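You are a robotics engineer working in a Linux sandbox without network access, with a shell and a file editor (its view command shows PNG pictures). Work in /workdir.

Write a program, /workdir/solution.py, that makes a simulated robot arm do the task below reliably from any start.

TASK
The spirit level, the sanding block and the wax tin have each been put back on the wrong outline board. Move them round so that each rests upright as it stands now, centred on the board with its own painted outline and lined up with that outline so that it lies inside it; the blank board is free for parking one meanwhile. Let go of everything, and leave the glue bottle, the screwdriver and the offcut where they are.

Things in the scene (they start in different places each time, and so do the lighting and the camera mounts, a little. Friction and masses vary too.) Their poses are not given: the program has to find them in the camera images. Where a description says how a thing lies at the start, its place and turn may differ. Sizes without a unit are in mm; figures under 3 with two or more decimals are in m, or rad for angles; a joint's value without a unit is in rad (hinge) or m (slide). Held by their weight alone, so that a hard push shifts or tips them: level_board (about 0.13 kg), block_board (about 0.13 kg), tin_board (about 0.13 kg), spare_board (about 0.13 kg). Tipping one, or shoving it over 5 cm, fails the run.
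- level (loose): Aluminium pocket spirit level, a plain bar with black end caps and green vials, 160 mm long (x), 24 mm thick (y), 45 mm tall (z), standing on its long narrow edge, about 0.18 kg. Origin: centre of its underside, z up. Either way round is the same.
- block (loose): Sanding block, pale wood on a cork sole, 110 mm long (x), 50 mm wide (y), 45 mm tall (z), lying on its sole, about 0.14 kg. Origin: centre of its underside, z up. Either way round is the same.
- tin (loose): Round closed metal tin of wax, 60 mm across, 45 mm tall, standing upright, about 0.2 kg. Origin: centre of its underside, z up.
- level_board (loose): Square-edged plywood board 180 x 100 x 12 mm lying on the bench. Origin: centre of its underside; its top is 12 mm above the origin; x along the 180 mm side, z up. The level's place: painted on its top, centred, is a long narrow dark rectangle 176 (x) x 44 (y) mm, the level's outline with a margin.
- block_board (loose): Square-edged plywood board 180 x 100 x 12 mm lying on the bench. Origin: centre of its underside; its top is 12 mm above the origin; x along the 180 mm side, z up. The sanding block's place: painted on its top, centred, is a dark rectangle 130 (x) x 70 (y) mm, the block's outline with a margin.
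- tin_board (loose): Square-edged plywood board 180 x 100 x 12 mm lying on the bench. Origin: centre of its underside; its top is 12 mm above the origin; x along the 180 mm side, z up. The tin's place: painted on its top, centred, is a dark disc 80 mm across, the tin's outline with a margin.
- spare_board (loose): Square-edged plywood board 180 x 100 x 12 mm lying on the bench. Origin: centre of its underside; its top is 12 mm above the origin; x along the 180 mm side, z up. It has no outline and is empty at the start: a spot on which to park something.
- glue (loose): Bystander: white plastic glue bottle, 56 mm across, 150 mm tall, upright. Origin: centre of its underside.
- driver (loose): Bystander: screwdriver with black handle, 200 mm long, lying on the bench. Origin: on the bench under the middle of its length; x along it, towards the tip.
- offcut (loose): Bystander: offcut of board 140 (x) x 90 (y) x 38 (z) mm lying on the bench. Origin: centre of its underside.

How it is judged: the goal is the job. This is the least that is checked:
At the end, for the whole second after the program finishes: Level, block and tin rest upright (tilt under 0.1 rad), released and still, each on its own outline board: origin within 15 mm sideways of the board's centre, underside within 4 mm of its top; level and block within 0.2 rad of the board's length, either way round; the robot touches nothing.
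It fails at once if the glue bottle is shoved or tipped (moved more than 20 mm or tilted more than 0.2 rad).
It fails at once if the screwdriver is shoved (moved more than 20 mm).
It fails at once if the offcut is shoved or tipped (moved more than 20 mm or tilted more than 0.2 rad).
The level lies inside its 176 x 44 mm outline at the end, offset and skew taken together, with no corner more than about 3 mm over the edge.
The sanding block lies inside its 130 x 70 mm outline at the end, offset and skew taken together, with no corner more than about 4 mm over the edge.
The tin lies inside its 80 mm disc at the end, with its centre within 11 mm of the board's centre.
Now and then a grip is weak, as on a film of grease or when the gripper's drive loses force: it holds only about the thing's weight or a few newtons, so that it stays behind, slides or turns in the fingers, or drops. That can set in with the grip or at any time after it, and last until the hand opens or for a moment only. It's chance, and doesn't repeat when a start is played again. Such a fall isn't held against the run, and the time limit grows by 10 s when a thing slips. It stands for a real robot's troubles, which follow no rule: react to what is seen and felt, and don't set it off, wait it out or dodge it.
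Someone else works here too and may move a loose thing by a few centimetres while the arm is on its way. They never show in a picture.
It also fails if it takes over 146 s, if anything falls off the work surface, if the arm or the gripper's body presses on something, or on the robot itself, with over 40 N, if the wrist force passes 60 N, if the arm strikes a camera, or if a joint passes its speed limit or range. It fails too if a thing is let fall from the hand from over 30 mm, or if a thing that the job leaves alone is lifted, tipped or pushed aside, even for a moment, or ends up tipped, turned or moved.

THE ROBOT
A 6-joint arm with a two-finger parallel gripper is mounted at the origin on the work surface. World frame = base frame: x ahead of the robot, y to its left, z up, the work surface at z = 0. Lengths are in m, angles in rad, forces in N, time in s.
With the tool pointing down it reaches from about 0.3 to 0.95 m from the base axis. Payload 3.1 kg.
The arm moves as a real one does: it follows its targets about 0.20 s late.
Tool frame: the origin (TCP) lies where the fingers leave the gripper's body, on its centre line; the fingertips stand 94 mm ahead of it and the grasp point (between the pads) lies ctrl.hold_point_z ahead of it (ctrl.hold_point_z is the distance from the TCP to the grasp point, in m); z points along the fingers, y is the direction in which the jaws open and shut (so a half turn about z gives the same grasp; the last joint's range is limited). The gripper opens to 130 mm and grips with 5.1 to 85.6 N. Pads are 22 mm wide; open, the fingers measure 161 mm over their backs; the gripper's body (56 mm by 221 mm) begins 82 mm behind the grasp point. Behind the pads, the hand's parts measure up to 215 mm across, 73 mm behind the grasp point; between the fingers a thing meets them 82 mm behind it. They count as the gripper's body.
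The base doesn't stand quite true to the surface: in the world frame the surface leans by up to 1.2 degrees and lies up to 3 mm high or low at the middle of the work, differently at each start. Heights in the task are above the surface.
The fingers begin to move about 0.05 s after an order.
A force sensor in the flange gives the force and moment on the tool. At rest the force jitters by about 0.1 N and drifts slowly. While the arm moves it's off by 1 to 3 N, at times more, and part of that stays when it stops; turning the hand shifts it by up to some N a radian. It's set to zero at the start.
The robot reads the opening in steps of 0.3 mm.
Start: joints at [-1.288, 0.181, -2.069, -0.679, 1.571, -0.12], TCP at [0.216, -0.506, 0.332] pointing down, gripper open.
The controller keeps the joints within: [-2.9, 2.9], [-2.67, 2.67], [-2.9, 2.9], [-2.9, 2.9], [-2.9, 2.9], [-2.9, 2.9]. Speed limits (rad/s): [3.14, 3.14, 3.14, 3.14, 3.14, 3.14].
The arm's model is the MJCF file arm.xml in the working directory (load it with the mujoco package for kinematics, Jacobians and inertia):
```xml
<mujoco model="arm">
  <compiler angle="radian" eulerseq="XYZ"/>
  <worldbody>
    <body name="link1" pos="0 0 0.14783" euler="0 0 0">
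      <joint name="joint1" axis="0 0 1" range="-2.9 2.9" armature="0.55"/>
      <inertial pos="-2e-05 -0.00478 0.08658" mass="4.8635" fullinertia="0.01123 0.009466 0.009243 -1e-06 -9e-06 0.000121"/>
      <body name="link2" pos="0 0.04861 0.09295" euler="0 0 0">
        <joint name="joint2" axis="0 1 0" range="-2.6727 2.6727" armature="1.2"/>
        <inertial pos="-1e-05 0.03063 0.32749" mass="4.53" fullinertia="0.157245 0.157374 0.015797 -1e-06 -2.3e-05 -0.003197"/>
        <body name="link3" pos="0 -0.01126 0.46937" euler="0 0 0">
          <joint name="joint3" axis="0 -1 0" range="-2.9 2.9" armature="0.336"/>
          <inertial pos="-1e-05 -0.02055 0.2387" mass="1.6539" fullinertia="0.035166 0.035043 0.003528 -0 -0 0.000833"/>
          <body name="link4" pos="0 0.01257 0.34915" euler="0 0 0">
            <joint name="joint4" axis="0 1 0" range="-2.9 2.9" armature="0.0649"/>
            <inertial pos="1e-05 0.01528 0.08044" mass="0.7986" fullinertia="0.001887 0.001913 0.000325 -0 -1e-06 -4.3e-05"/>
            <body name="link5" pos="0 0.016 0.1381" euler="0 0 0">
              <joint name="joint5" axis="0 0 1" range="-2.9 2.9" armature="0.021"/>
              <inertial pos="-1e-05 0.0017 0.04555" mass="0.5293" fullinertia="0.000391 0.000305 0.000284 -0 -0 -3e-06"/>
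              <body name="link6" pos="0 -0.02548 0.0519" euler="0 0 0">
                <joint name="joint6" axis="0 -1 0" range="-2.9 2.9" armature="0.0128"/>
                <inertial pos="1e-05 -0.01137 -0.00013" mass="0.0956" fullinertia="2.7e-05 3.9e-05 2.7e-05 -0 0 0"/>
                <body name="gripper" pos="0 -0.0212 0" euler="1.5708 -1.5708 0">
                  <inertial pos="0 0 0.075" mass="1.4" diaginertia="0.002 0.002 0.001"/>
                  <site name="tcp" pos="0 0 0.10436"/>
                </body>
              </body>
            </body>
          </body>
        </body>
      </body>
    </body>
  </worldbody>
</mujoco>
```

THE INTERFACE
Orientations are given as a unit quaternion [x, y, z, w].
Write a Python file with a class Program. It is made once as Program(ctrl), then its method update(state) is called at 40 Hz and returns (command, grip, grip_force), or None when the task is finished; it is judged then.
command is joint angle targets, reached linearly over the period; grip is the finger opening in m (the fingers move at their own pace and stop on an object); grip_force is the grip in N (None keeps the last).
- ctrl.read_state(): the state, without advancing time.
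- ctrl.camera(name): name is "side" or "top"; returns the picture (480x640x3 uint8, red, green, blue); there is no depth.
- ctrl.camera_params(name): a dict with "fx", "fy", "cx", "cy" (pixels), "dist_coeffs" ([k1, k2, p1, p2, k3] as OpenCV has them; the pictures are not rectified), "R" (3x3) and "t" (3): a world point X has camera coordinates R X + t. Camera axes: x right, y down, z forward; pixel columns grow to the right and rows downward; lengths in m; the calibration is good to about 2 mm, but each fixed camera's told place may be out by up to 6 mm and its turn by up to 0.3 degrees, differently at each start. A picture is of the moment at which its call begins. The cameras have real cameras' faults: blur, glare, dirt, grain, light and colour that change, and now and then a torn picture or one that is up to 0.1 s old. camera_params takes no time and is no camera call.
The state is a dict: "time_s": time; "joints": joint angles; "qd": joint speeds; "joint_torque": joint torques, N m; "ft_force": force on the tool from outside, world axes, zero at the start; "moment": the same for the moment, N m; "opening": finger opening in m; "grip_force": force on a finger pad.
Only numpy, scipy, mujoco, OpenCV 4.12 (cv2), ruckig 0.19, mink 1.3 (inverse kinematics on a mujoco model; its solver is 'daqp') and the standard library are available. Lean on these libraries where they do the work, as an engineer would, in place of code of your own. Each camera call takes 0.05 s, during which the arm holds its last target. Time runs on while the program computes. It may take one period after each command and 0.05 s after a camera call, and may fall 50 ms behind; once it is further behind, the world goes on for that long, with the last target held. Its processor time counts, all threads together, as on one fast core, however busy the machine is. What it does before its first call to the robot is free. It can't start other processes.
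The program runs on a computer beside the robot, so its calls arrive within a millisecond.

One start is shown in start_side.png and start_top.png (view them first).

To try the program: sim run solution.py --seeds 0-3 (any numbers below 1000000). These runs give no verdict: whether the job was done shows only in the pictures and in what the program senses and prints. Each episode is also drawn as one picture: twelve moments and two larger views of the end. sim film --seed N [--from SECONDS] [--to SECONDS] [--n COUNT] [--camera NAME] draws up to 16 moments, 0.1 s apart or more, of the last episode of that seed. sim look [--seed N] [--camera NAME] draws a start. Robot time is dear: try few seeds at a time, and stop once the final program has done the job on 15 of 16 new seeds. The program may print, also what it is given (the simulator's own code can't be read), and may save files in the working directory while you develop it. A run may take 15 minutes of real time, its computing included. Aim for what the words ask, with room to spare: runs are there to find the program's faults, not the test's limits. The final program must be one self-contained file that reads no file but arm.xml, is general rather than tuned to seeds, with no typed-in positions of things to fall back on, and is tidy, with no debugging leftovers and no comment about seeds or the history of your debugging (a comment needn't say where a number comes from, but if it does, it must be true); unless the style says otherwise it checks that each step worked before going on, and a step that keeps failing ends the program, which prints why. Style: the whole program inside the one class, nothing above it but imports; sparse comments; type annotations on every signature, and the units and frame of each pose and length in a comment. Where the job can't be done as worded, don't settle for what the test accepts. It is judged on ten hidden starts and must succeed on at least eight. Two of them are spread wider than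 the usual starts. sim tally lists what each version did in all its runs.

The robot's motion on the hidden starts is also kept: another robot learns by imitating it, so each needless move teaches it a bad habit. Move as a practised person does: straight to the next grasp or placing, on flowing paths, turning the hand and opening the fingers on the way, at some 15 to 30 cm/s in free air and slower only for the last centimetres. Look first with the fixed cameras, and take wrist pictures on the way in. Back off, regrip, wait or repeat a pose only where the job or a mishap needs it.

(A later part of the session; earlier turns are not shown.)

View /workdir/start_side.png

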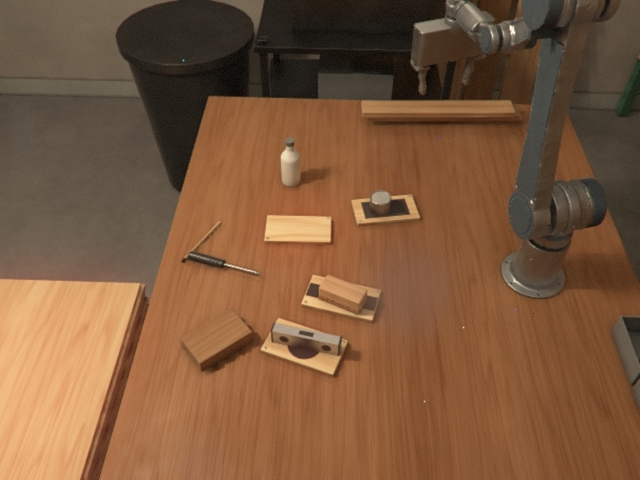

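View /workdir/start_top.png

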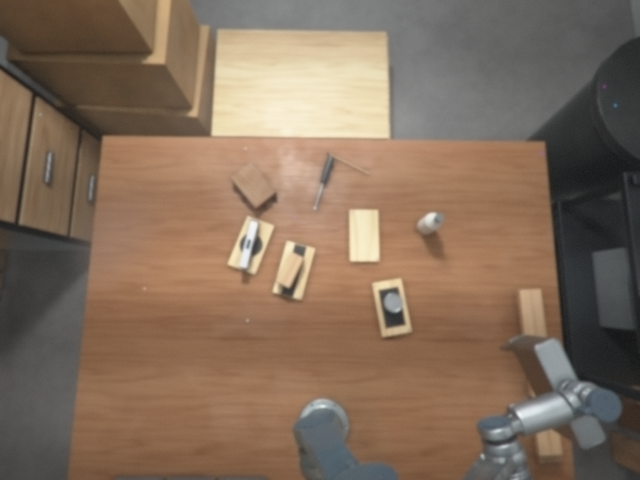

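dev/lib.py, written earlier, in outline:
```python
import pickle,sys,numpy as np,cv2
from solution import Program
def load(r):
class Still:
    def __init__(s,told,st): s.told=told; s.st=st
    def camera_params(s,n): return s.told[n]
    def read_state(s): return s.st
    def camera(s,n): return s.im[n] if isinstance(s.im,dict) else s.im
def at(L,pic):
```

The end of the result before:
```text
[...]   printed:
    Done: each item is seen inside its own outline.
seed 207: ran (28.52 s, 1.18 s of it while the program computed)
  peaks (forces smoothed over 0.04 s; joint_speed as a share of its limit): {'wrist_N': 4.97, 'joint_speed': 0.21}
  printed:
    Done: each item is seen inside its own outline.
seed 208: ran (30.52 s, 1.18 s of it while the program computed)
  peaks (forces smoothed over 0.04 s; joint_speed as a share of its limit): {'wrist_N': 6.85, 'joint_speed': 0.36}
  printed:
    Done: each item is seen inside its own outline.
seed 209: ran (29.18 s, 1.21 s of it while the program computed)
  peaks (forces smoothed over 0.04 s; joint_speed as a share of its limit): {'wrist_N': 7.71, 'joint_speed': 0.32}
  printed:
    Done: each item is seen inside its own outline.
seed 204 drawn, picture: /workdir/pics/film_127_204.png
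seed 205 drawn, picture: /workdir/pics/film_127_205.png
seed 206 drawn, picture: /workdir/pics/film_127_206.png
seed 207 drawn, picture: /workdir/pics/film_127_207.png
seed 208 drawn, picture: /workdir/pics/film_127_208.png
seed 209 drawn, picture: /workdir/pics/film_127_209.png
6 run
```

```bash
cd /workdir && sim run solution.py --seeds 210-215; ls pics/film_*_2[01]?.png
```

```text
seed 210: ran (30.92 s, 1.27 s of it while the program computed)
  peaks (forces smoothed over 0.04 s; joint_speed as a share of its limit): {'wrist_N': 4.31, 'joint_speed': 0.29}
  printed:
    Done: each item is seen inside its own outline.
seed 211: ran (32.47 s, 1.3 s of it while the program computed)
  peaks (forces smoothed over 0.04 s; joint_speed as a share of its limit): {'wrist_N': 8.69, 'joint_speed': 0.3}
  printed:
    Done: each item is seen inside its own outline.
seed 212: ran (31.26 s, 1.31 s of it while the program computed)
  peaks (forces smoothed over 0.04 s; joint_speed as a share of its limit): {'wrist_N': 7.82, 'joint_speed': 0.38}
  printed:
    Done: each item is seen inside its own outline.
seed 213: ran (28.2 s, 1.3 s of it while the program computed)
  peaks (forces smoothed over 0.04 s; joint_speed as a share of its limit): {'wrist_N': 7.01, 'joint_speed': 0.26}
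  printed:
    Done: each item is seen inside its own outline.
seed 214: ran (34.53 s, 1.11 s of it while the program computed)
  peaks (forces smoothed over 0.04 s; joint_speed as a share of its limit): {'wrist_N': 8.97, 'joint_speed': 0.36}
  printed:
    Done: each item is seen inside its own outline.
seed 215: ran (29.76 s, 1.43 s of it while the program computed)
  peaks (forces smoothed over 0.04 s; joint_speed as a share of its limit): {'wrist_N': 6.61, 'joint_speed': 0.36}
  printed:
    Done: each item is seen inside its own outline.
seed 210 drawn, picture: /workdir/pics/film_133_210.png
seed 211 drawn, picture: /workdir/pics/film_133_211.png
seed 212 drawn, picture: /workdir/pics/film_133_212.png
seed 213 drawn, picture: /workdir/pics/film_133_213.png
seed 214 drawn, picture: /workdir/pics/film_133_214.png
seed 215 drawn, picture: /workdir/pics/film_133_215.png
6 run
pics/film_120_200.png
pics/film_120_201.png
pics/film_120_202.png
pics/film_120_203.png
pics/film_121_202.png
pics/film_127_204.png
pics/film_127_205.png
pics/film_127_206.png
pics/film_127_207.png
pics/film_127_208.png
pics/film_127_209.png
pics/film_133_210.png
pics/film_133_211.png
pics/film_133_212.png
pics/film_133_213.png
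pics/film_133_214.png
pics/film_133_215.png
```

```bash
cd /workdir && python3 - <<'EOF'
import cv2,glob,numpy as np
for g in range(4):
    rows=[]
    for s in range(200+4*g,204+4*g):
        im=cv2.imread(sorted(glob.glob(f'pics/film_*_{s}.png'))[0])
        top=im[675+110:675+330,130:470]; side=im[675+120:675+400,750:1090]
        st=im[50:200,70:240]
        a=cv2.resize(top,(680,440),interpolation=cv2.INTER_CUBIC); b=cv2.resize(side,(534,440),interpolation=cv2.INTER_CUBIC); c=cv2.resize(st,(498,440),interpolation=cv2.INTER_CUBIC)
        r=np.hstack([c,b,a]); cv2.putText(r,str(s),(5,30),0,1,(0,255,255),2); rows.append(r)
    cv2.imwrite(f'pics/end{g}.png',np.vstack(rows))
EOF
sim tally | tail -25; md5sum solution.py
```

View /workdir/pics/end0.png

View /workdir/pics/end1.png

View /workdir/pics/end2.png

View /workdir/pics/end3.png

```text
versions 1-4: 69 runs
version 5, dev/logged.py: 4 runs, on seeds 8-11; peak wrist force 13 N, highest fall 0 mm, largest shift of a thing to be left alone 0 mm
version 6, dev/logged.py: 6 runs, on seeds 12-17; peak wrist force 40 N, highest fall 0 mm, largest shift of a thing to be left alone 0 mm
version 7, dev/logged.py: 8 runs, on seeds 12,16,20,31-32,34,40,48; peak wrist force 10 N, highest fall 0 mm, largest shift of a thing to be left alone 0 mm
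version 8, dev/logged.py: 8 runs, on seeds 100-107; peak wrist force 26 N, highest fall 0 mm, largest shift of a thing to be left alone 0 mm
version 9, dev/logged.py: 4 runs, on seeds 108-111; peak wrist force 59 N, highest fall 0 mm, largest shift of a thing to be left alone 0 mm
version 10, dev/logged.py: 3 runs, on seeds 108-110; peak wrist force 11 N, highest fall 0 mm, largest shift of a thing to be left alone 0 mm
version 11, dev/logged.py: 4 runs, on seeds 112-115; peak wrist force 10 N, highest fall 7 mm, largest shift of a thing to be left alone 0 mm
version 12, dev/logged.py: 3 runs, on seeds 112-114; peak wrist force 14 N, highest fall 7 mm, largest shift of a thing to be left alone 7 mm
version 13, dev/logged.py: 4 runs, on seeds 116-119; peak wrist force 11 N, highest fall 0 mm, largest shift of a thing to be left alone 0 mm
version 14, dev/logged.py: 3 runs, on seeds 120-122; peak wrist force 7 N, highest fall 0 mm, largest shift of a thing to be left alone 0 mm
version 15, solution.py as it stands: 16 runs, on seeds 200-215; peak wrist force 22 N, highest fall 0 mm, largest shift of a thing to be left alone 0 mm
version 16, dev/logged.py: 1 runs, on seeds 202; peak wrist force 7 N, highest fall 0 mm, largest shift of a thing to be left alone 0 mm
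4f27c548a6bc0864706c5a0c8d6e1933  solution.py
```

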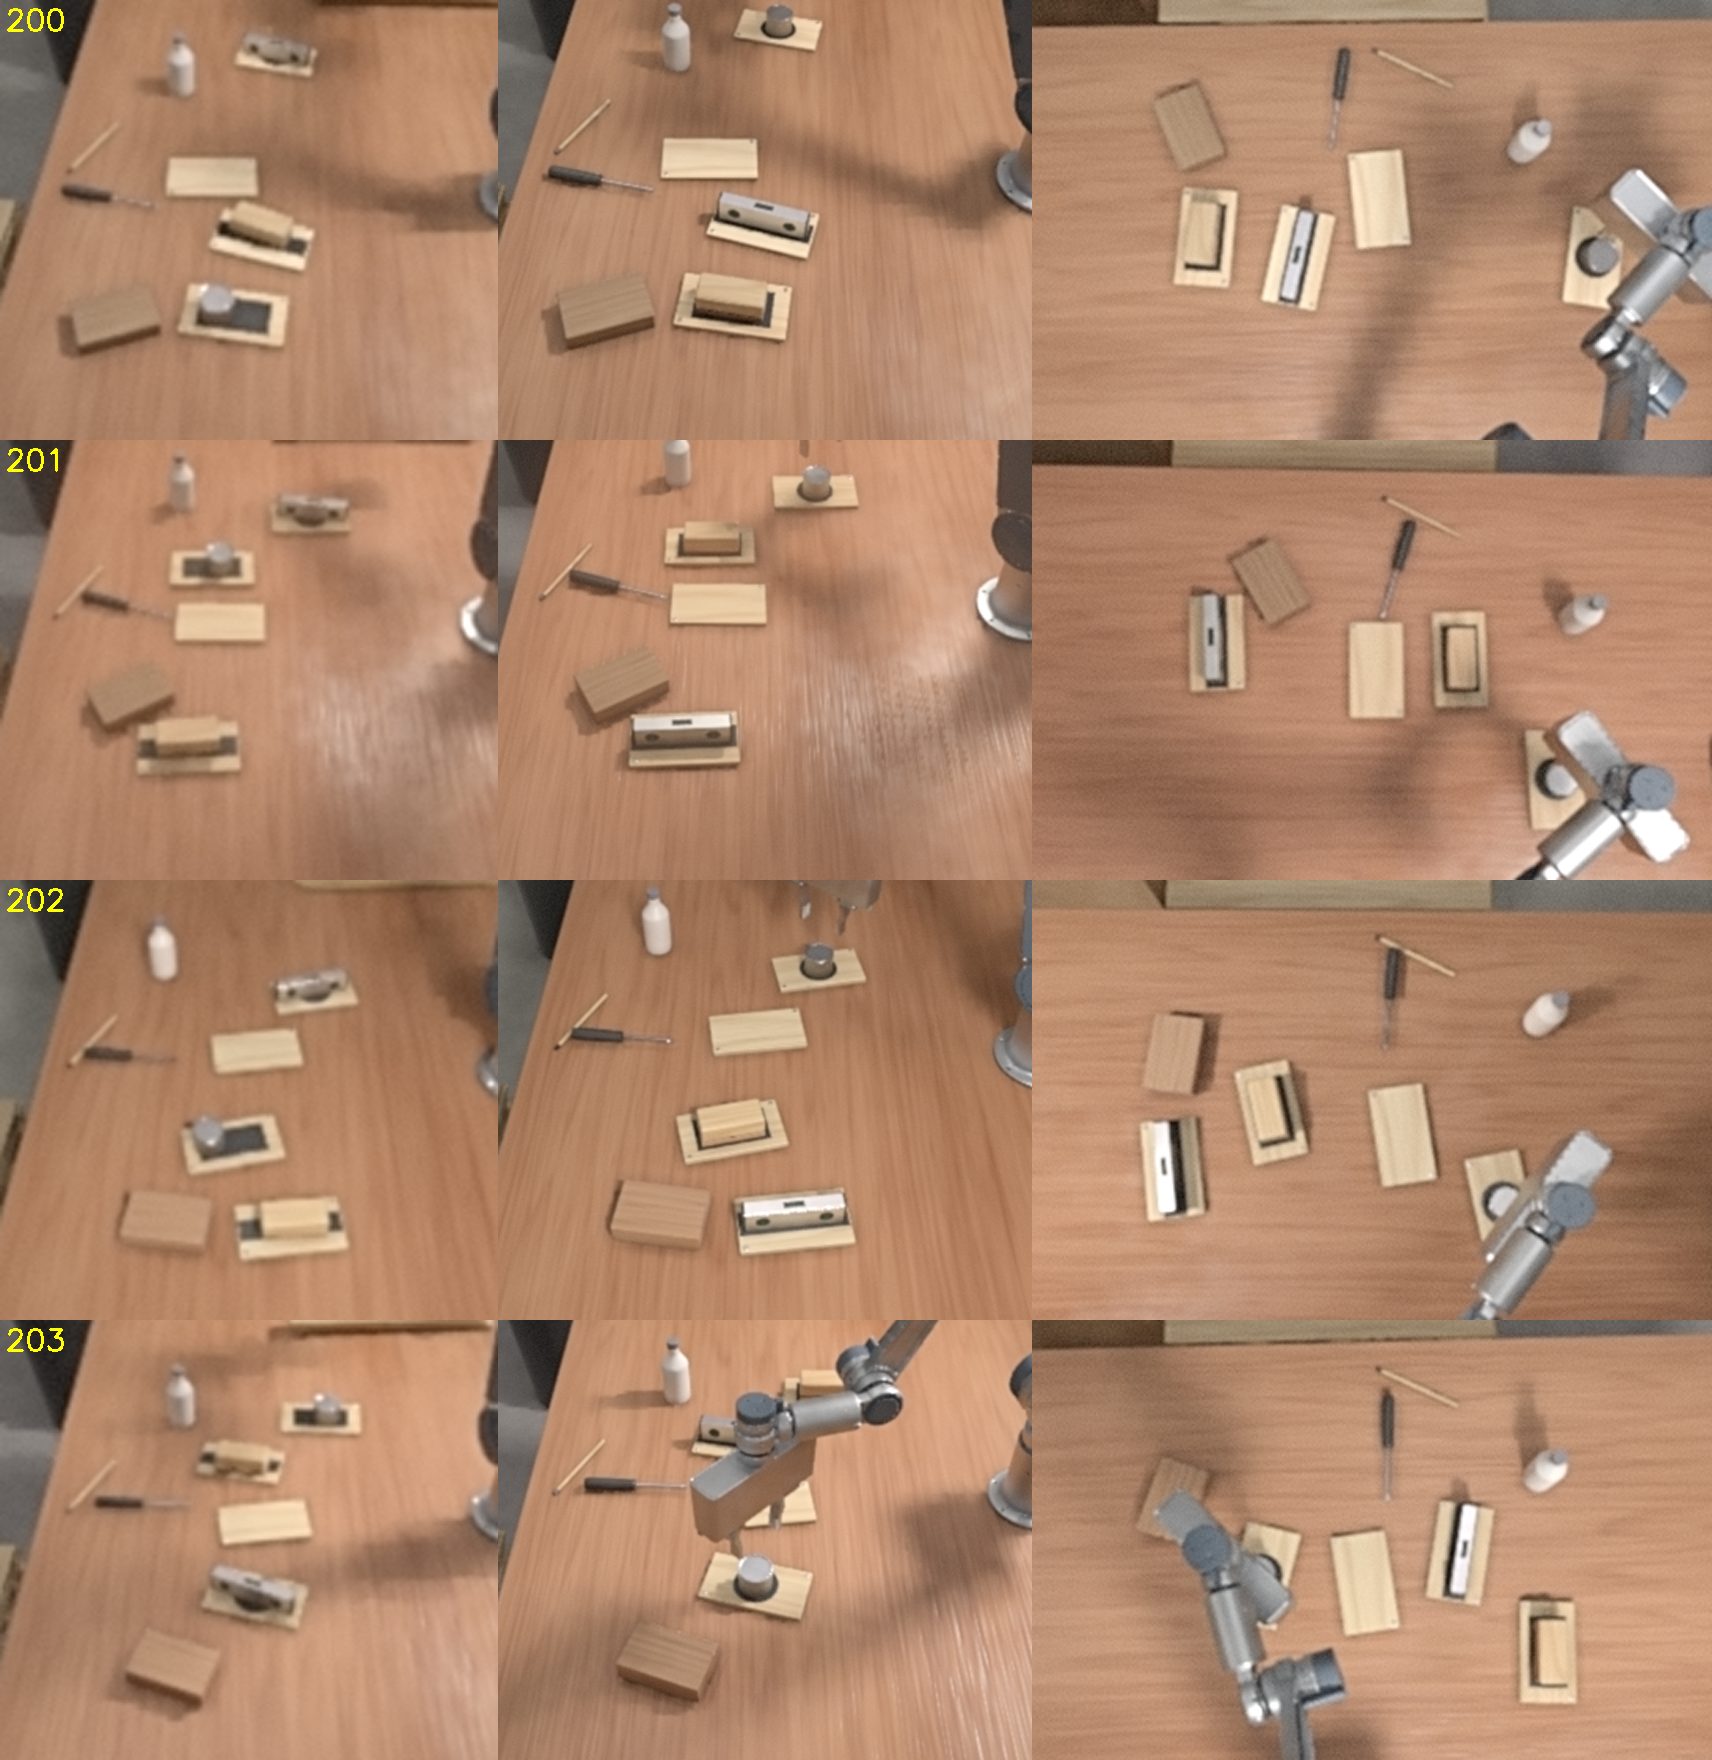

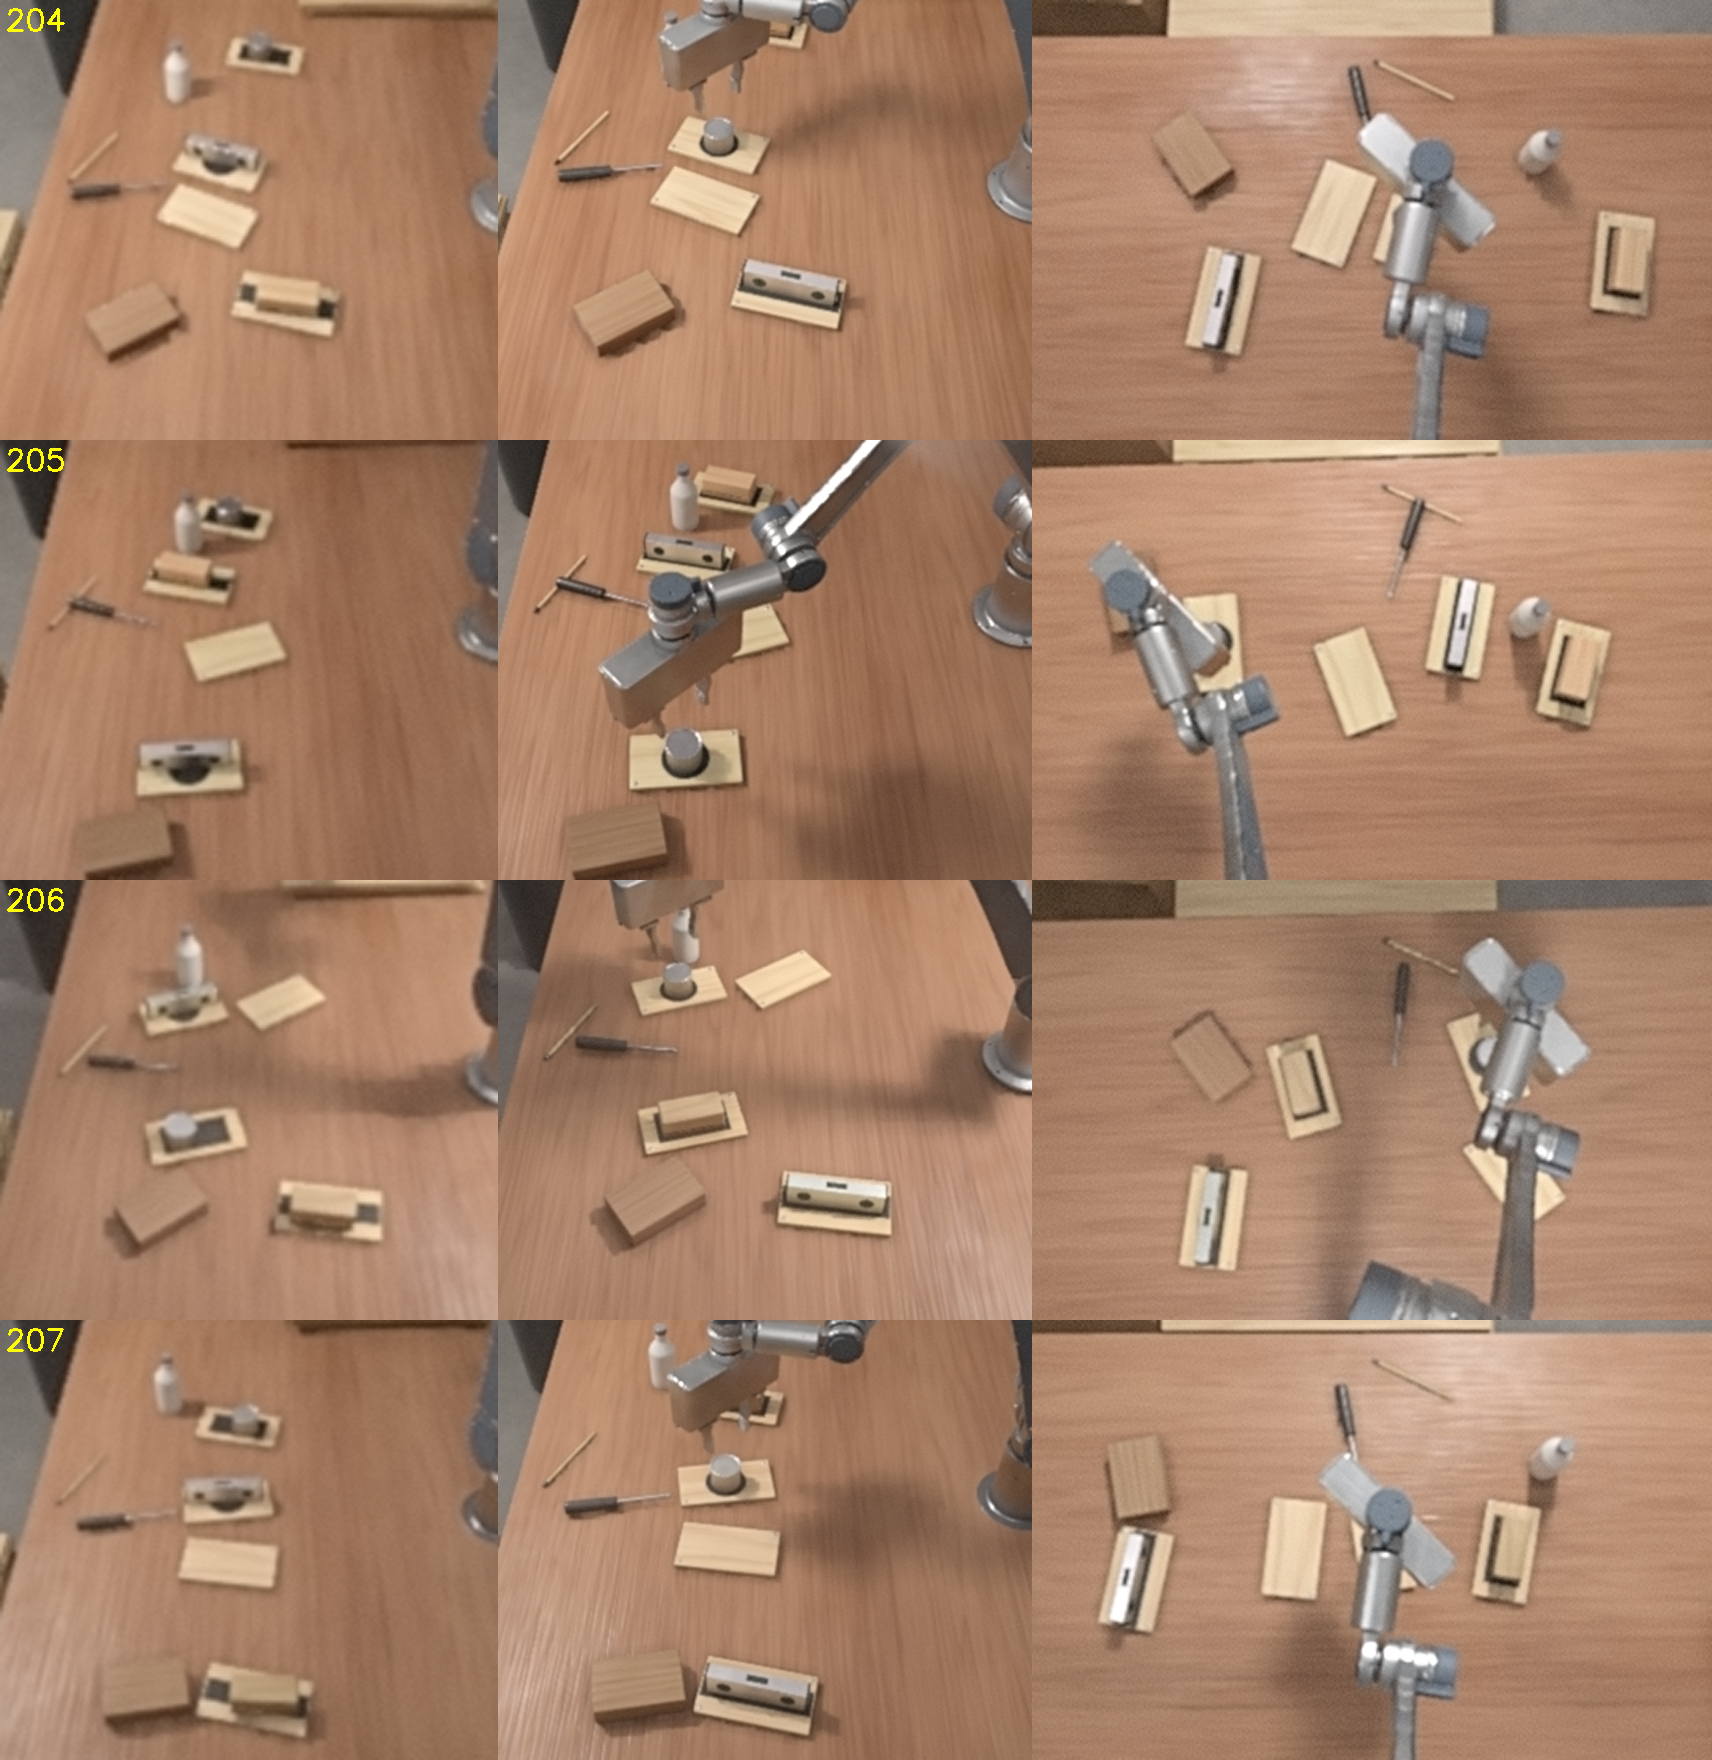

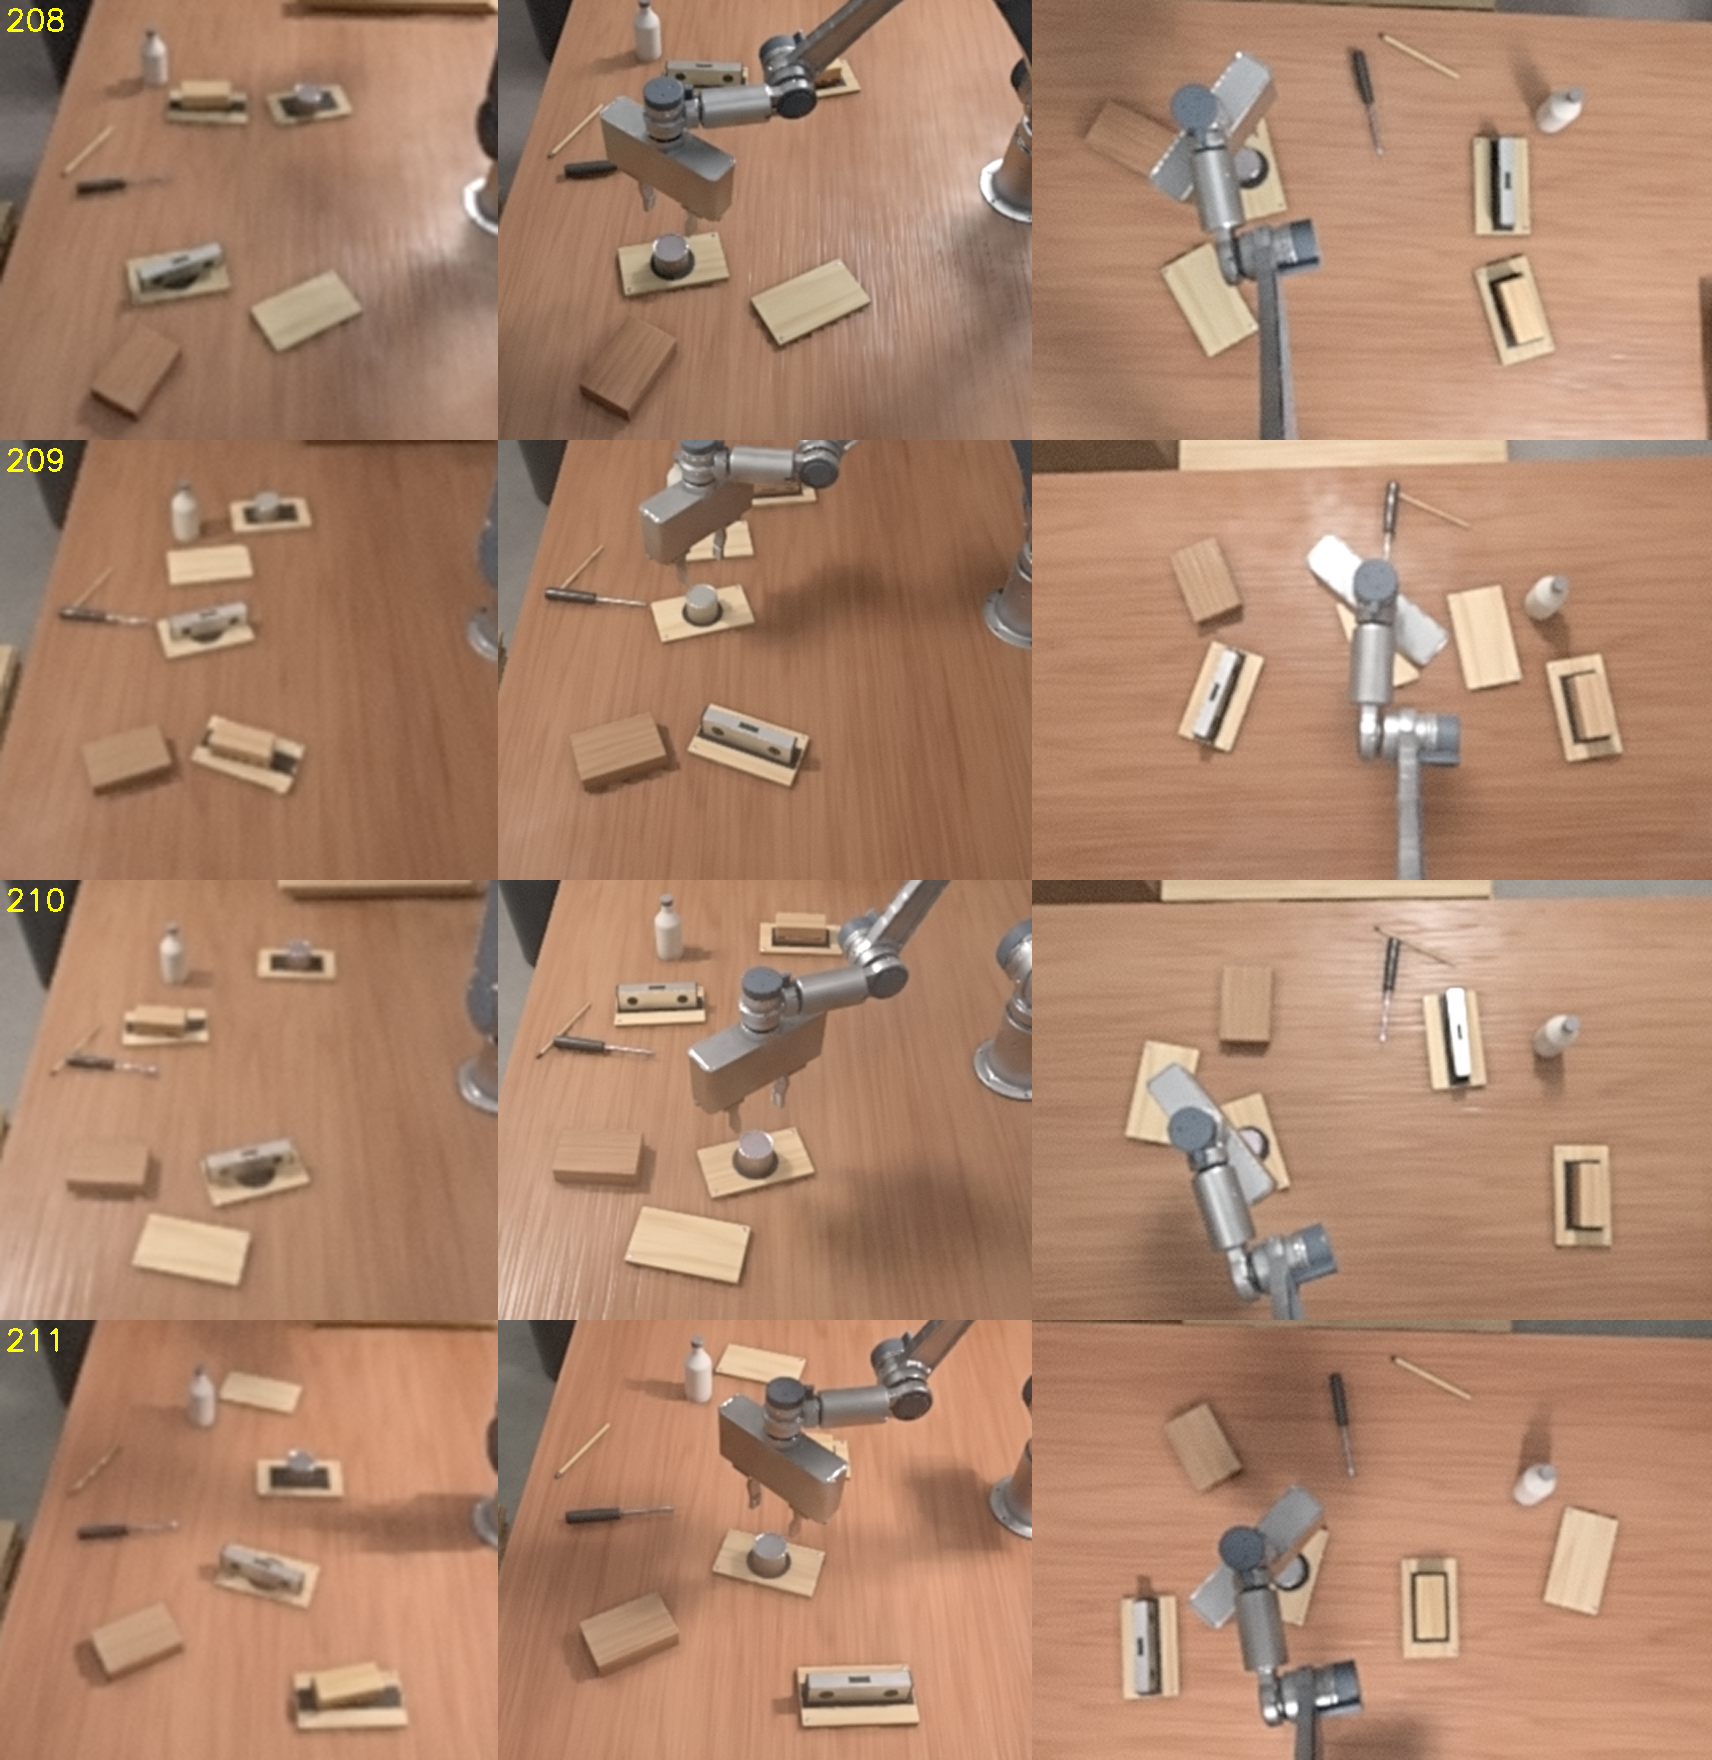

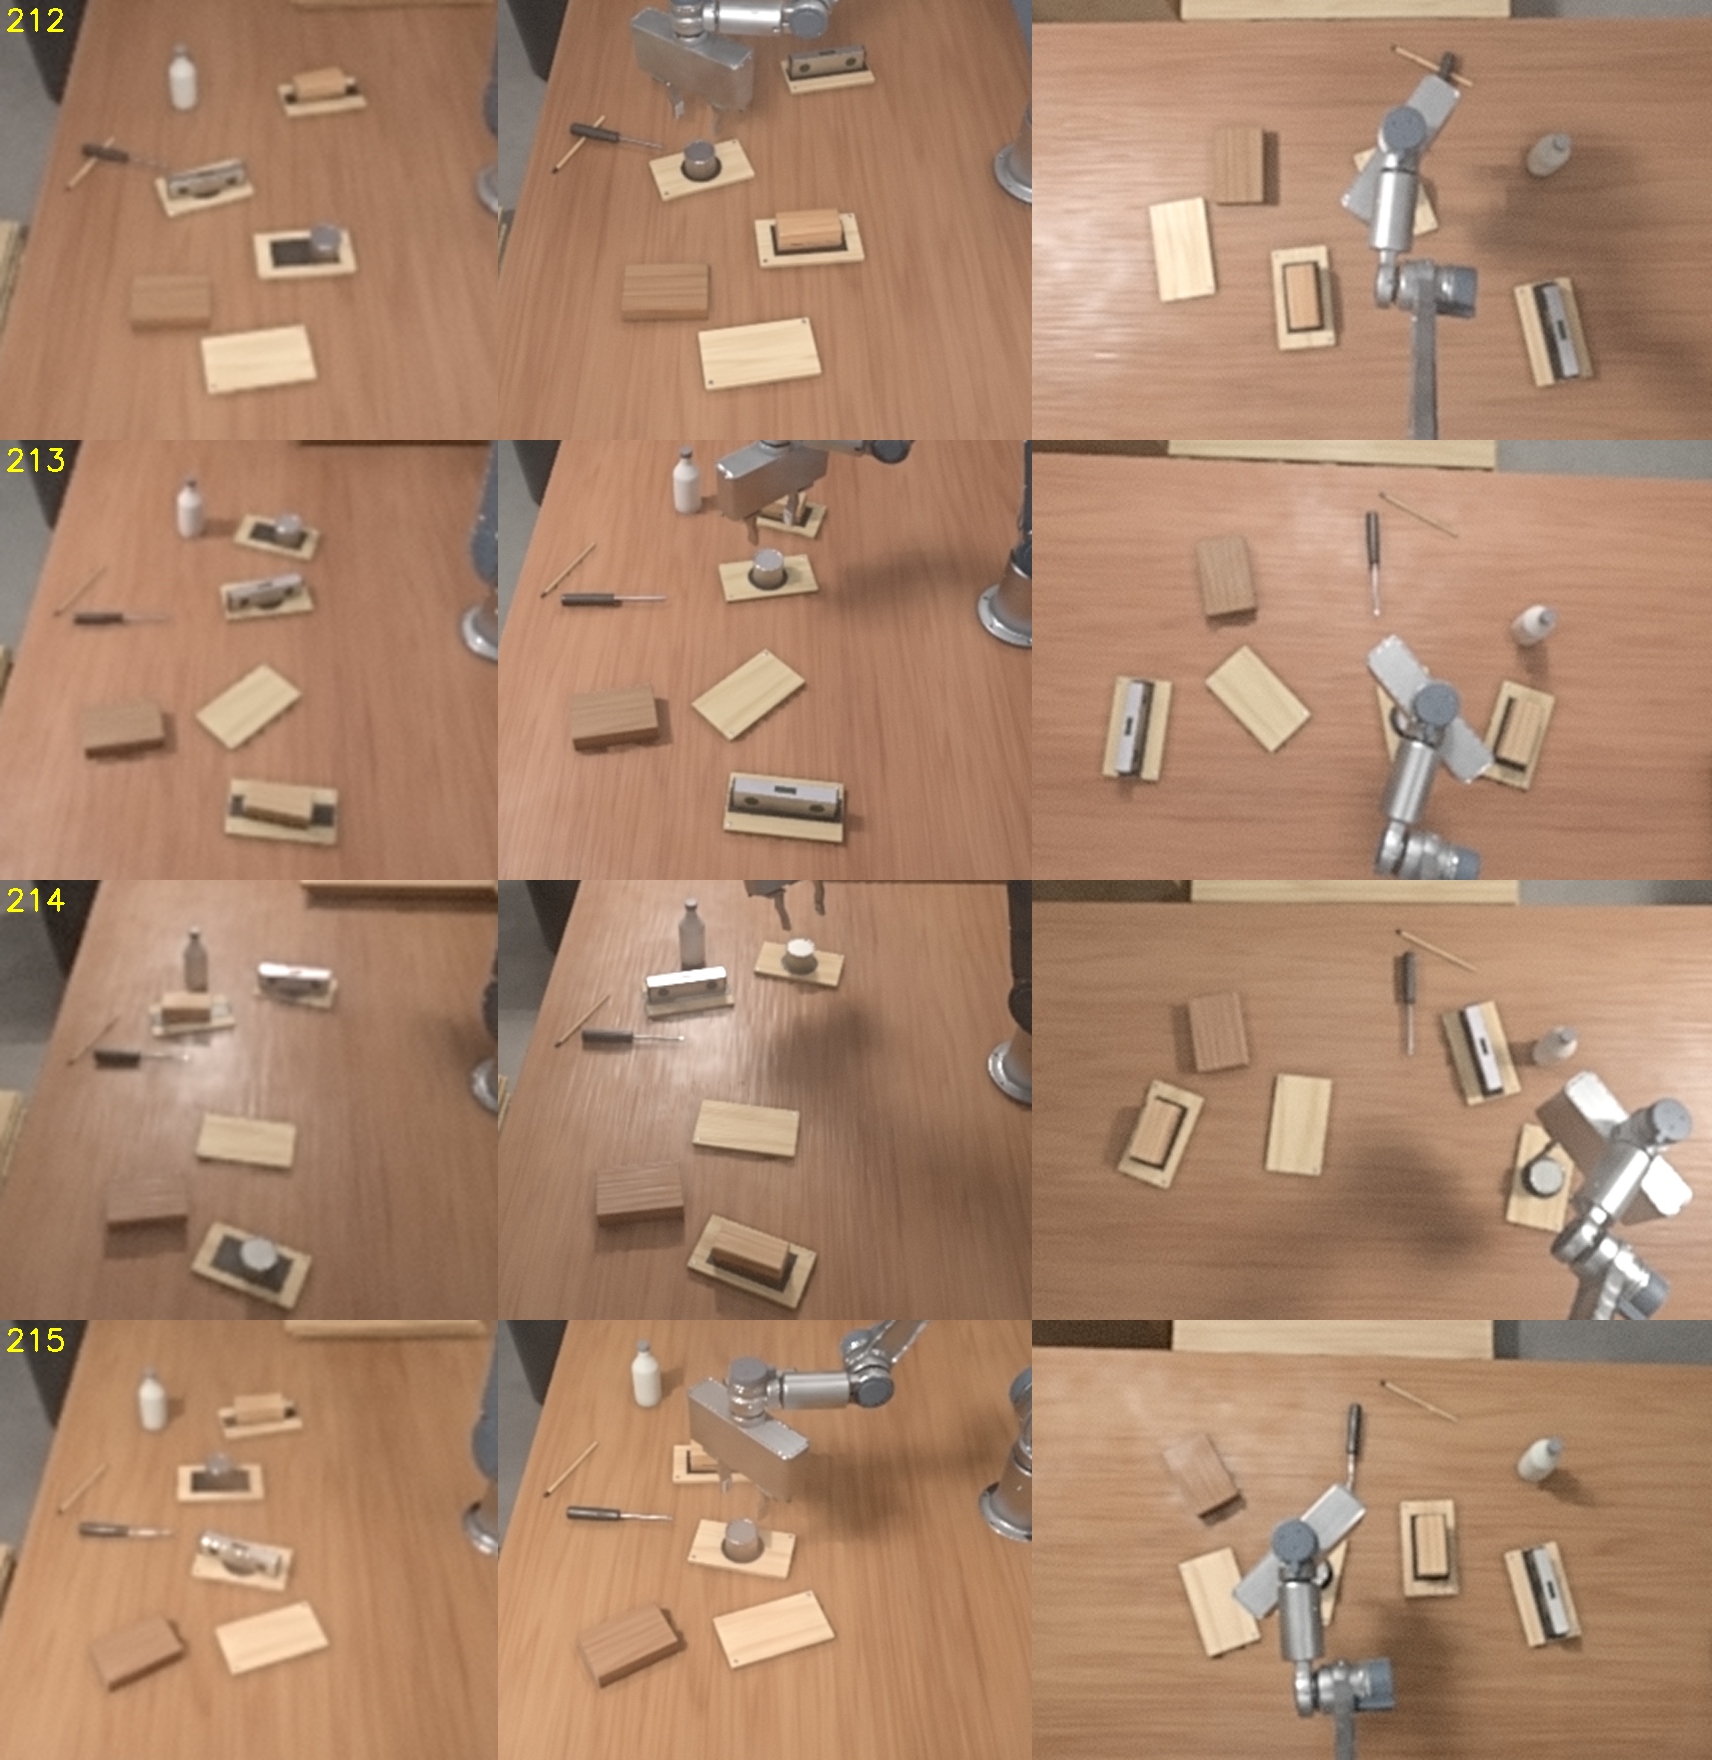

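```bash
cd /workdir && cat dev/x_drop.txt; ls -t pics/film_*_11[2-4].png; sim tally --help 2>&1 | head; cd dev; python3 - <<'EOF'
from lib import *
for r in range(33,41):
    L=load(r); P=L['pic']
    a=[p for p in P if len(p[4])>=9]
    if not a: continue
    print(r, 'T',round(L['rec'][-1][0]['time_s'],1),'F',round(max(np.linalg.norm(x[0]['ft_force']) for x in L['rec']),1),[(k+pa, (1e3*(q[1]-po)[:2]).round().tolist()) for (k,po,b,pa),q in zip(a[0][4],a[-1][4]) if k not in Program.ITEMS])
EOF
```

```text

Logged=Program
class Program(Logged):
    def set_down(s,goal):
        done=s.__dict__.setdefault('done',set()); k=s.held.kind
        if k in done: return (yield from super().set_down(goal))
        done.add(k); rng=np.random.default_rng(int(abs(goal[0])*1e6))
        d=np.array([-rng.uniform(.05,.17),rng.uniform(-.03,.03),.008,rng.uniform(-.5,.5),0])
        s.goal=goal+[0,0,.008,0,0]; s.slow_zones=[]
        for _ in range(8): yield
        s.goal=goal+d
        for _ in range(50): yield
        print(f"  {s.state['time_s']:.1f} DROP {k}",(d*1e3).round(),s.hand.round(3))
        s.opening=s.SIZE[k][1]+.03
        for _ in range(8): yield
        s.halt()
        return False
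pics/film_109_114.png
pics/film_109_113.png
pics/film_109_112.png
pics/film_106_114.png
pics/film_106_113.png
pics/film_106_112.png
usage: sim tally [-h] [program]

positional arguments:
  program

options:
  -h, --help  show this help message and exit
33 T 56.3 F 12.0 [('board', [-4.0, 1.0]), ('boardblock', [-4.0, 1.0]), ('boardtin', [-3.0, 1.0]), ('boardlevel', [-3.0, 1.0]), ('glue', [-4.0, 2.0]), ('offcut', [-3.0, 1.0])]
34 T 38.8 F 10.7 [('board', [-1.0, -2.0]), ('boardblock', [-1.0, -2.0]), ('boardtin', [-0.0, -2.0]), ('boardlevel', [-1.0, -2.0]), ('glue', [-0.0, -3.0]), ('offcut', [-0.0, -2.0])]
35 T 21.9 F 7.3 [('board', [-0.0, 1.0]), ('boardblock', [-0.0, 0.0]), ('boardtin', [-0.0, -0.0]), ('boardlevel', [0.0, 0.0]), ('glue', [-0.0, -1.0]), ('offcut', [-0.0, 1.0])]
36 T 47.7 F 12.3 [('board', [-3.0, 1.0]), ('boardblock', [-3.0, -0.0]), ('boardtin', [-4.0, 1.0]), ('boardlevel', [-3.0, 0.0]), ('glue', [-3.0, -2.0]), ('offcut', [-3.0, -0.0])]
37 T 50.8 F 10.0 [('board', [3.0, 5.0]), ('boardblock', [2.0, 3.0]), ('boardtin', [3.0, 5.0]), ('boardlevel', [2.0, 3.0]), ('glue', [2.0, 3.0]), ('offcut', [2.0, 4.0])]
38 T 43.0 F 18.7 [('board', [3.0, 0.0]), ('boardblock', [-4.0, 1.0]), ('boardtin', [-3.0, 1.0]), ('boardlevel', [-3.0, 1.0]), ('glue', [-3.0, 1.0]), ('offcut', [-3.0, 0.0])]
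39 T 42.8 F 8.2 [('board', [-2.0, -2.0]), ('boardblock', [-2.0, -1.0]), ('boardtin', [-2.0, -2.0]), ('boardlevel', [-2.0, -2.0]), ('glue', [-2.0, -3.0]), ('offcut', [-1.0, -2.0])]
40 T 28.9 F 14.2 [('board', [3.0, -1.0]), ('boardblock', [2.0, -1.0]), ('boardtin', [2.0, -1.0]), ('boardlevel', [3.0, -1.0]), ('glue', [2.0, -3.0]), ('offcut', [3.0, -1.0])]
```

```bash
cd /workdir/dev; python3 - <<'EOF'
from lib import *
L=load(38)
last=None
for p in L['pic']:
    if len(p[4])<9: continue
    T={k+pa:po for k,po,b,pa in p[4]}
    d=(1e3*(T['board']-T['boardtin'])[:2])
    if last is None or np.abs(d-last).max()>1.2: print(round(p[1]['time_s'],1),d.round(1),'spare',T['board'].round(3),'tin',T['tin'].round(3),p[5]); last=d
for x in L['rec'][:700:6]:
    if x[0]['time_s']>6 and x[0]['time_s']<17: print(round(x[0]['time_s'],2),x[2].round(3),x[0]['ft_force'].round(1),round(x[0]['opening'],3),x[5])
EOF
```

```text
0.0 [ -0.1 340.4] spare [ 0.62   0.144 -0.128] tin [ 0.51  -0.333  0.04 ] 
10.6 [  1.3 341.1] spare [ 0.622  0.145 -0.13 ] tin [0.503 0.146 0.   ] 
13.5 [  2.5 341.1] spare [ 0.623  0.145 -0.13 ] tin [0.502 0.146 0.   ] block
39.6 [  3.9 340.7] spare [ 0.624  0.145 -0.126] tin [0.502 0.146 0.891] tin
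40.6 [  5.4 340.3] spare [ 0.625  0.144 -0.115] tin [0.502 0.146 0.891] tin
6.02 [ 0.576 -0.041  0.087 -1.169  0.003] [ 0.4  0.7 -1.2] 0.06 tin
6.22 [ 0.585  0.012  0.075 -1.168  0.005] [-1.7  0.3 -2.3] 0.06 tin
6.37 [ 0.593  0.05   0.073 -1.169  0.002] [-1.2 -0.2 -2. ] 0.06 tin
6.57 [ 0.603  0.1    0.073 -1.168  0.003] [-0.6  0.1 -2.8] 0.06 tin
6.77 [ 0.613  0.132  0.067 -1.167  0.001] [-0.   1.4 -1.8] 0.06 tin
6.92 [ 0.617  0.14   0.058 -1.169  0.001] [-0.9  0.7 -2.2] 0.06 tin
7.07 [ 0.619  0.142  0.05  -1.169 -0.   ] [-1.  -0.3 -1.5] 0.06 tin
7.22 [ 0.62   0.143  0.046 -1.17  -0.001] [-0.7 -0.1 -1.4] 0.06 tin
7.37 [ 0.621  0.143  0.047 -1.17  -0.002] [ 0.5  0.4 -2.2] 0.06 tin
7.52 [ 0.612  0.143  0.046 -1.172 -0.001] [ 1.2  0.6 -1.5] 0.06 tin
7.67 [ 0.592  0.143  0.046 -1.178 -0.001] [ 1.5  0.3 -1.8] 0.06 tin
7.82 [ 0.561  0.143  0.046 -1.186 -0.001] [ 0.7  1.  -1.8] 0.06 tin
7.97 [ 0.53   0.143  0.046 -1.194 -0.001] [-1.1 -0.  -3. ] 0.06 tin
8.12 [ 0.507  0.143  0.046 -1.2   -0.001] [-0.8  1.2 -1.1] 0.06 tin
8.27 [ 0.498  0.143  0.046 -1.203 -0.001] [ 0.   0.4 -2.6] 0.06 tin
8.42 [ 0.494  0.143  0.047 -1.204 -0.002] [-0.2  0.9 -1.8] 0.06 tin
8.57 [ 0.494  0.143  0.047 -1.204 -0.002] [-0.   0.3  1.2] 0.083 tin
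8.72 [ 0.494  0.143  0.048 -1.204 -0.002] [-0.3 -0.2  0.5] 0.097 
8.87 [ 0.492  0.143  0.053 -1.204 -0.001] [-0.5 -0.2 -1.6] 0.1 
9.02 [ 0.492  0.143  0.072 -1.204 -0.001] [ 0.3 -0.1  0.1] 0.1 
9.17 [ 0.493  0.143  0.094 -1.204 -0.002] [-0.3  0.6  0.6] 0.1 
9.42 [ 0.492  0.143  0.108 -1.204 -0.002] [-0.4  0.4  0.2] 0.099 
9.57 [ 0.493  0.145  0.106 -1.195 -0.004] [-0.1 -0.3  0.3] 0.098 
9.72 [ 0.488  0.155  0.1   -1.146 -0.006] [ 0.5 -1.4  0.7] 0.098 
9.92 [ 0.478  0.188  0.097 -0.991 -0.003] [0.  0.2 0.3] 0.098 
10.07 [ 0.473  0.216  0.097 -0.828  0.001] [-2.9  6.3  0.6] 0.098 
10.27 [ 0.467  0.245  0.097 -0.612  0.   ] [-2.5  1.   1.2] 0.098 
10.42 [ 0.462  0.264  0.097 -0.467 -0.   ] [-2.  -0.1  1.5] 0.098 
10.57 [ 0.458  0.288  0.097 -0.334 -0.003] [-1.1  0.7  0.9] 0.098 
10.77 [ 0.449  0.334  0.097 -0.155 -0.   ] [-1.2 -0.3  0.3] 0.098 
10.97 [ 0.44   0.37   0.092 -0.013  0.001] [-2.6  0.6 -0.1] 0.098 
11.12 [0.435 0.382 0.082 0.034 0.003] [-2.8  0.2  0.3] 0.098 
11.27 [0.434 0.386 0.073 0.048 0.001] [-3.2  0.4  0.7] 0.098 
11.42 [ 0.435  0.387  0.065  0.052 -0.002] [-2.7 -0.7  0.8] 0.098 
11.57 [ 0.435  0.387  0.056  0.052 -0.001] [-2.6  0.4  1.4] 0.098 
11.72 [ 0.434  0.387  0.048  0.053 -0.   ] [-3.3 -0.4  0.5] 0.098 
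11.87 [0.434 0.387 0.041 0.053 0.   ] [-2.2 -0.8  0.5] 0.098 
12.02 [ 0.434  0.387  0.039  0.053 -0.   ] [-3.  -0.1  0.8] 0.066 
12.22 [ 0.434  0.387  0.039  0.053 -0.001] [-4.5 -1.7  3.9] 0.05 block
12.37 [0.434 0.386 0.039 0.053 0.001] [-3.5 -0.8 -1.5] 0.05 block
12.52 [0.431 0.385 0.05  0.053 0.005] [-2.9 -0.  -1.7] 0.05 block
12.72 [ 0.434  0.377  0.083  0.051 -0.001] [-2.6  1.6  0.5] 0.05 block
12.87 [ 0.436  0.355  0.099  0.042 -0.002] [-2.7  0.8  0.4] 0.05 block
13.02 [0.438 0.32  0.103 0.029 0.003] [-2.5  1.4 -0.5] 0.05 block
13.22 [0.442 0.267 0.104 0.008 0.003] [-2.7  1.2 -1.8] 0.05 block
13.37 [ 0.444  0.228  0.105 -0.005  0.003] [-2.3  1.6  0.3] 0.05 block
13.57 [ 0.448  0.173  0.105 -0.025  0.003] [-3.4  0.6 -0.9] 0.05 block
13.72 [ 0.45   0.132  0.105 -0.041  0.003] [-3.4  1.4 -0.6] 0.05 block
13.87 [ 0.452  0.094  0.105 -0.053  0.003] [-3.   1.8 -0.2] 0.05 block
14.07 [ 0.456  0.038  0.105 -0.074  0.003] [-2.6  1.7 -1.6] 0.05 block
14.22 [ 0.457 -0.002  0.105 -0.089  0.003] [-2.1 -0.4 -0. ] 0.05 block
14.37 [ 0.46  -0.04   0.106 -0.101 -0.001] [-2.5  1.8 -0.8] 0.05 block
14.57 [ 0.463 -0.095  0.106 -0.123 -0.   ] [-2.6  0.8  0. ] 0.05 block
14.72 [ 0.466 -0.135  0.106 -0.136 -0.   ] [-2.5  0.1 -1.1] 0.05 block
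14.92 [ 0.469 -0.188  0.106 -0.155 -0.   ] [-1.9  0.4 -0.8] 0.05 block
15.07 [ 0.471 -0.229  0.106 -0.171 -0.001] [-2.   0.8 -0.1] 0.05 block
15.27 [ 0.474 -0.28   0.092 -0.19   0.003] [-2.2 -0.1 -0.6] 0.05 block
15.47 [ 0.475 -0.316  0.071 -0.212  0.006] [-1.6  0.1 -0.9] 0.05 block
15.62 [ 0.478 -0.327  0.059 -0.222  0.003] [-2.4 -0.1 -0.9] 0.05 block
15.77 [ 0.48  -0.331  0.05  -0.226  0.001] [-2.5  0.  -1.2] 0.05 block
15.92 [ 0.48  -0.332  0.047 -0.226  0.001] [-2.2 -0.  -0.7] 0.05 block
16.07 [ 0.481 -0.332  0.047 -0.227 -0.002] [-2.3  0.1 -0.2] 0.05 block
16.22 [ 0.474 -0.332  0.046 -0.243 -0.003] [-1.3  0.7 -0.6] 0.05 block
16.37 [ 0.453 -0.337  0.046 -0.285 -0.002] [-1.6  0.4 -1.5] 0.05 block
16.52 [ 0.424 -0.343  0.046 -0.344 -0.001] [-2.3  1.3 -0.9] 0.05 block
16.67 [ 0.396 -0.35   0.046 -0.4    0.001] [-2.4  0.1 -0.4] 0.05 block
16.82 [ 0.382 -0.352  0.046 -0.429  0.001] [-2.   0.2 -1.1] 0.05 block
16.97 [ 0.377 -0.352  0.047 -0.438 -0.   ] [-1.9  0.9 -0.7] 0.05 block
```

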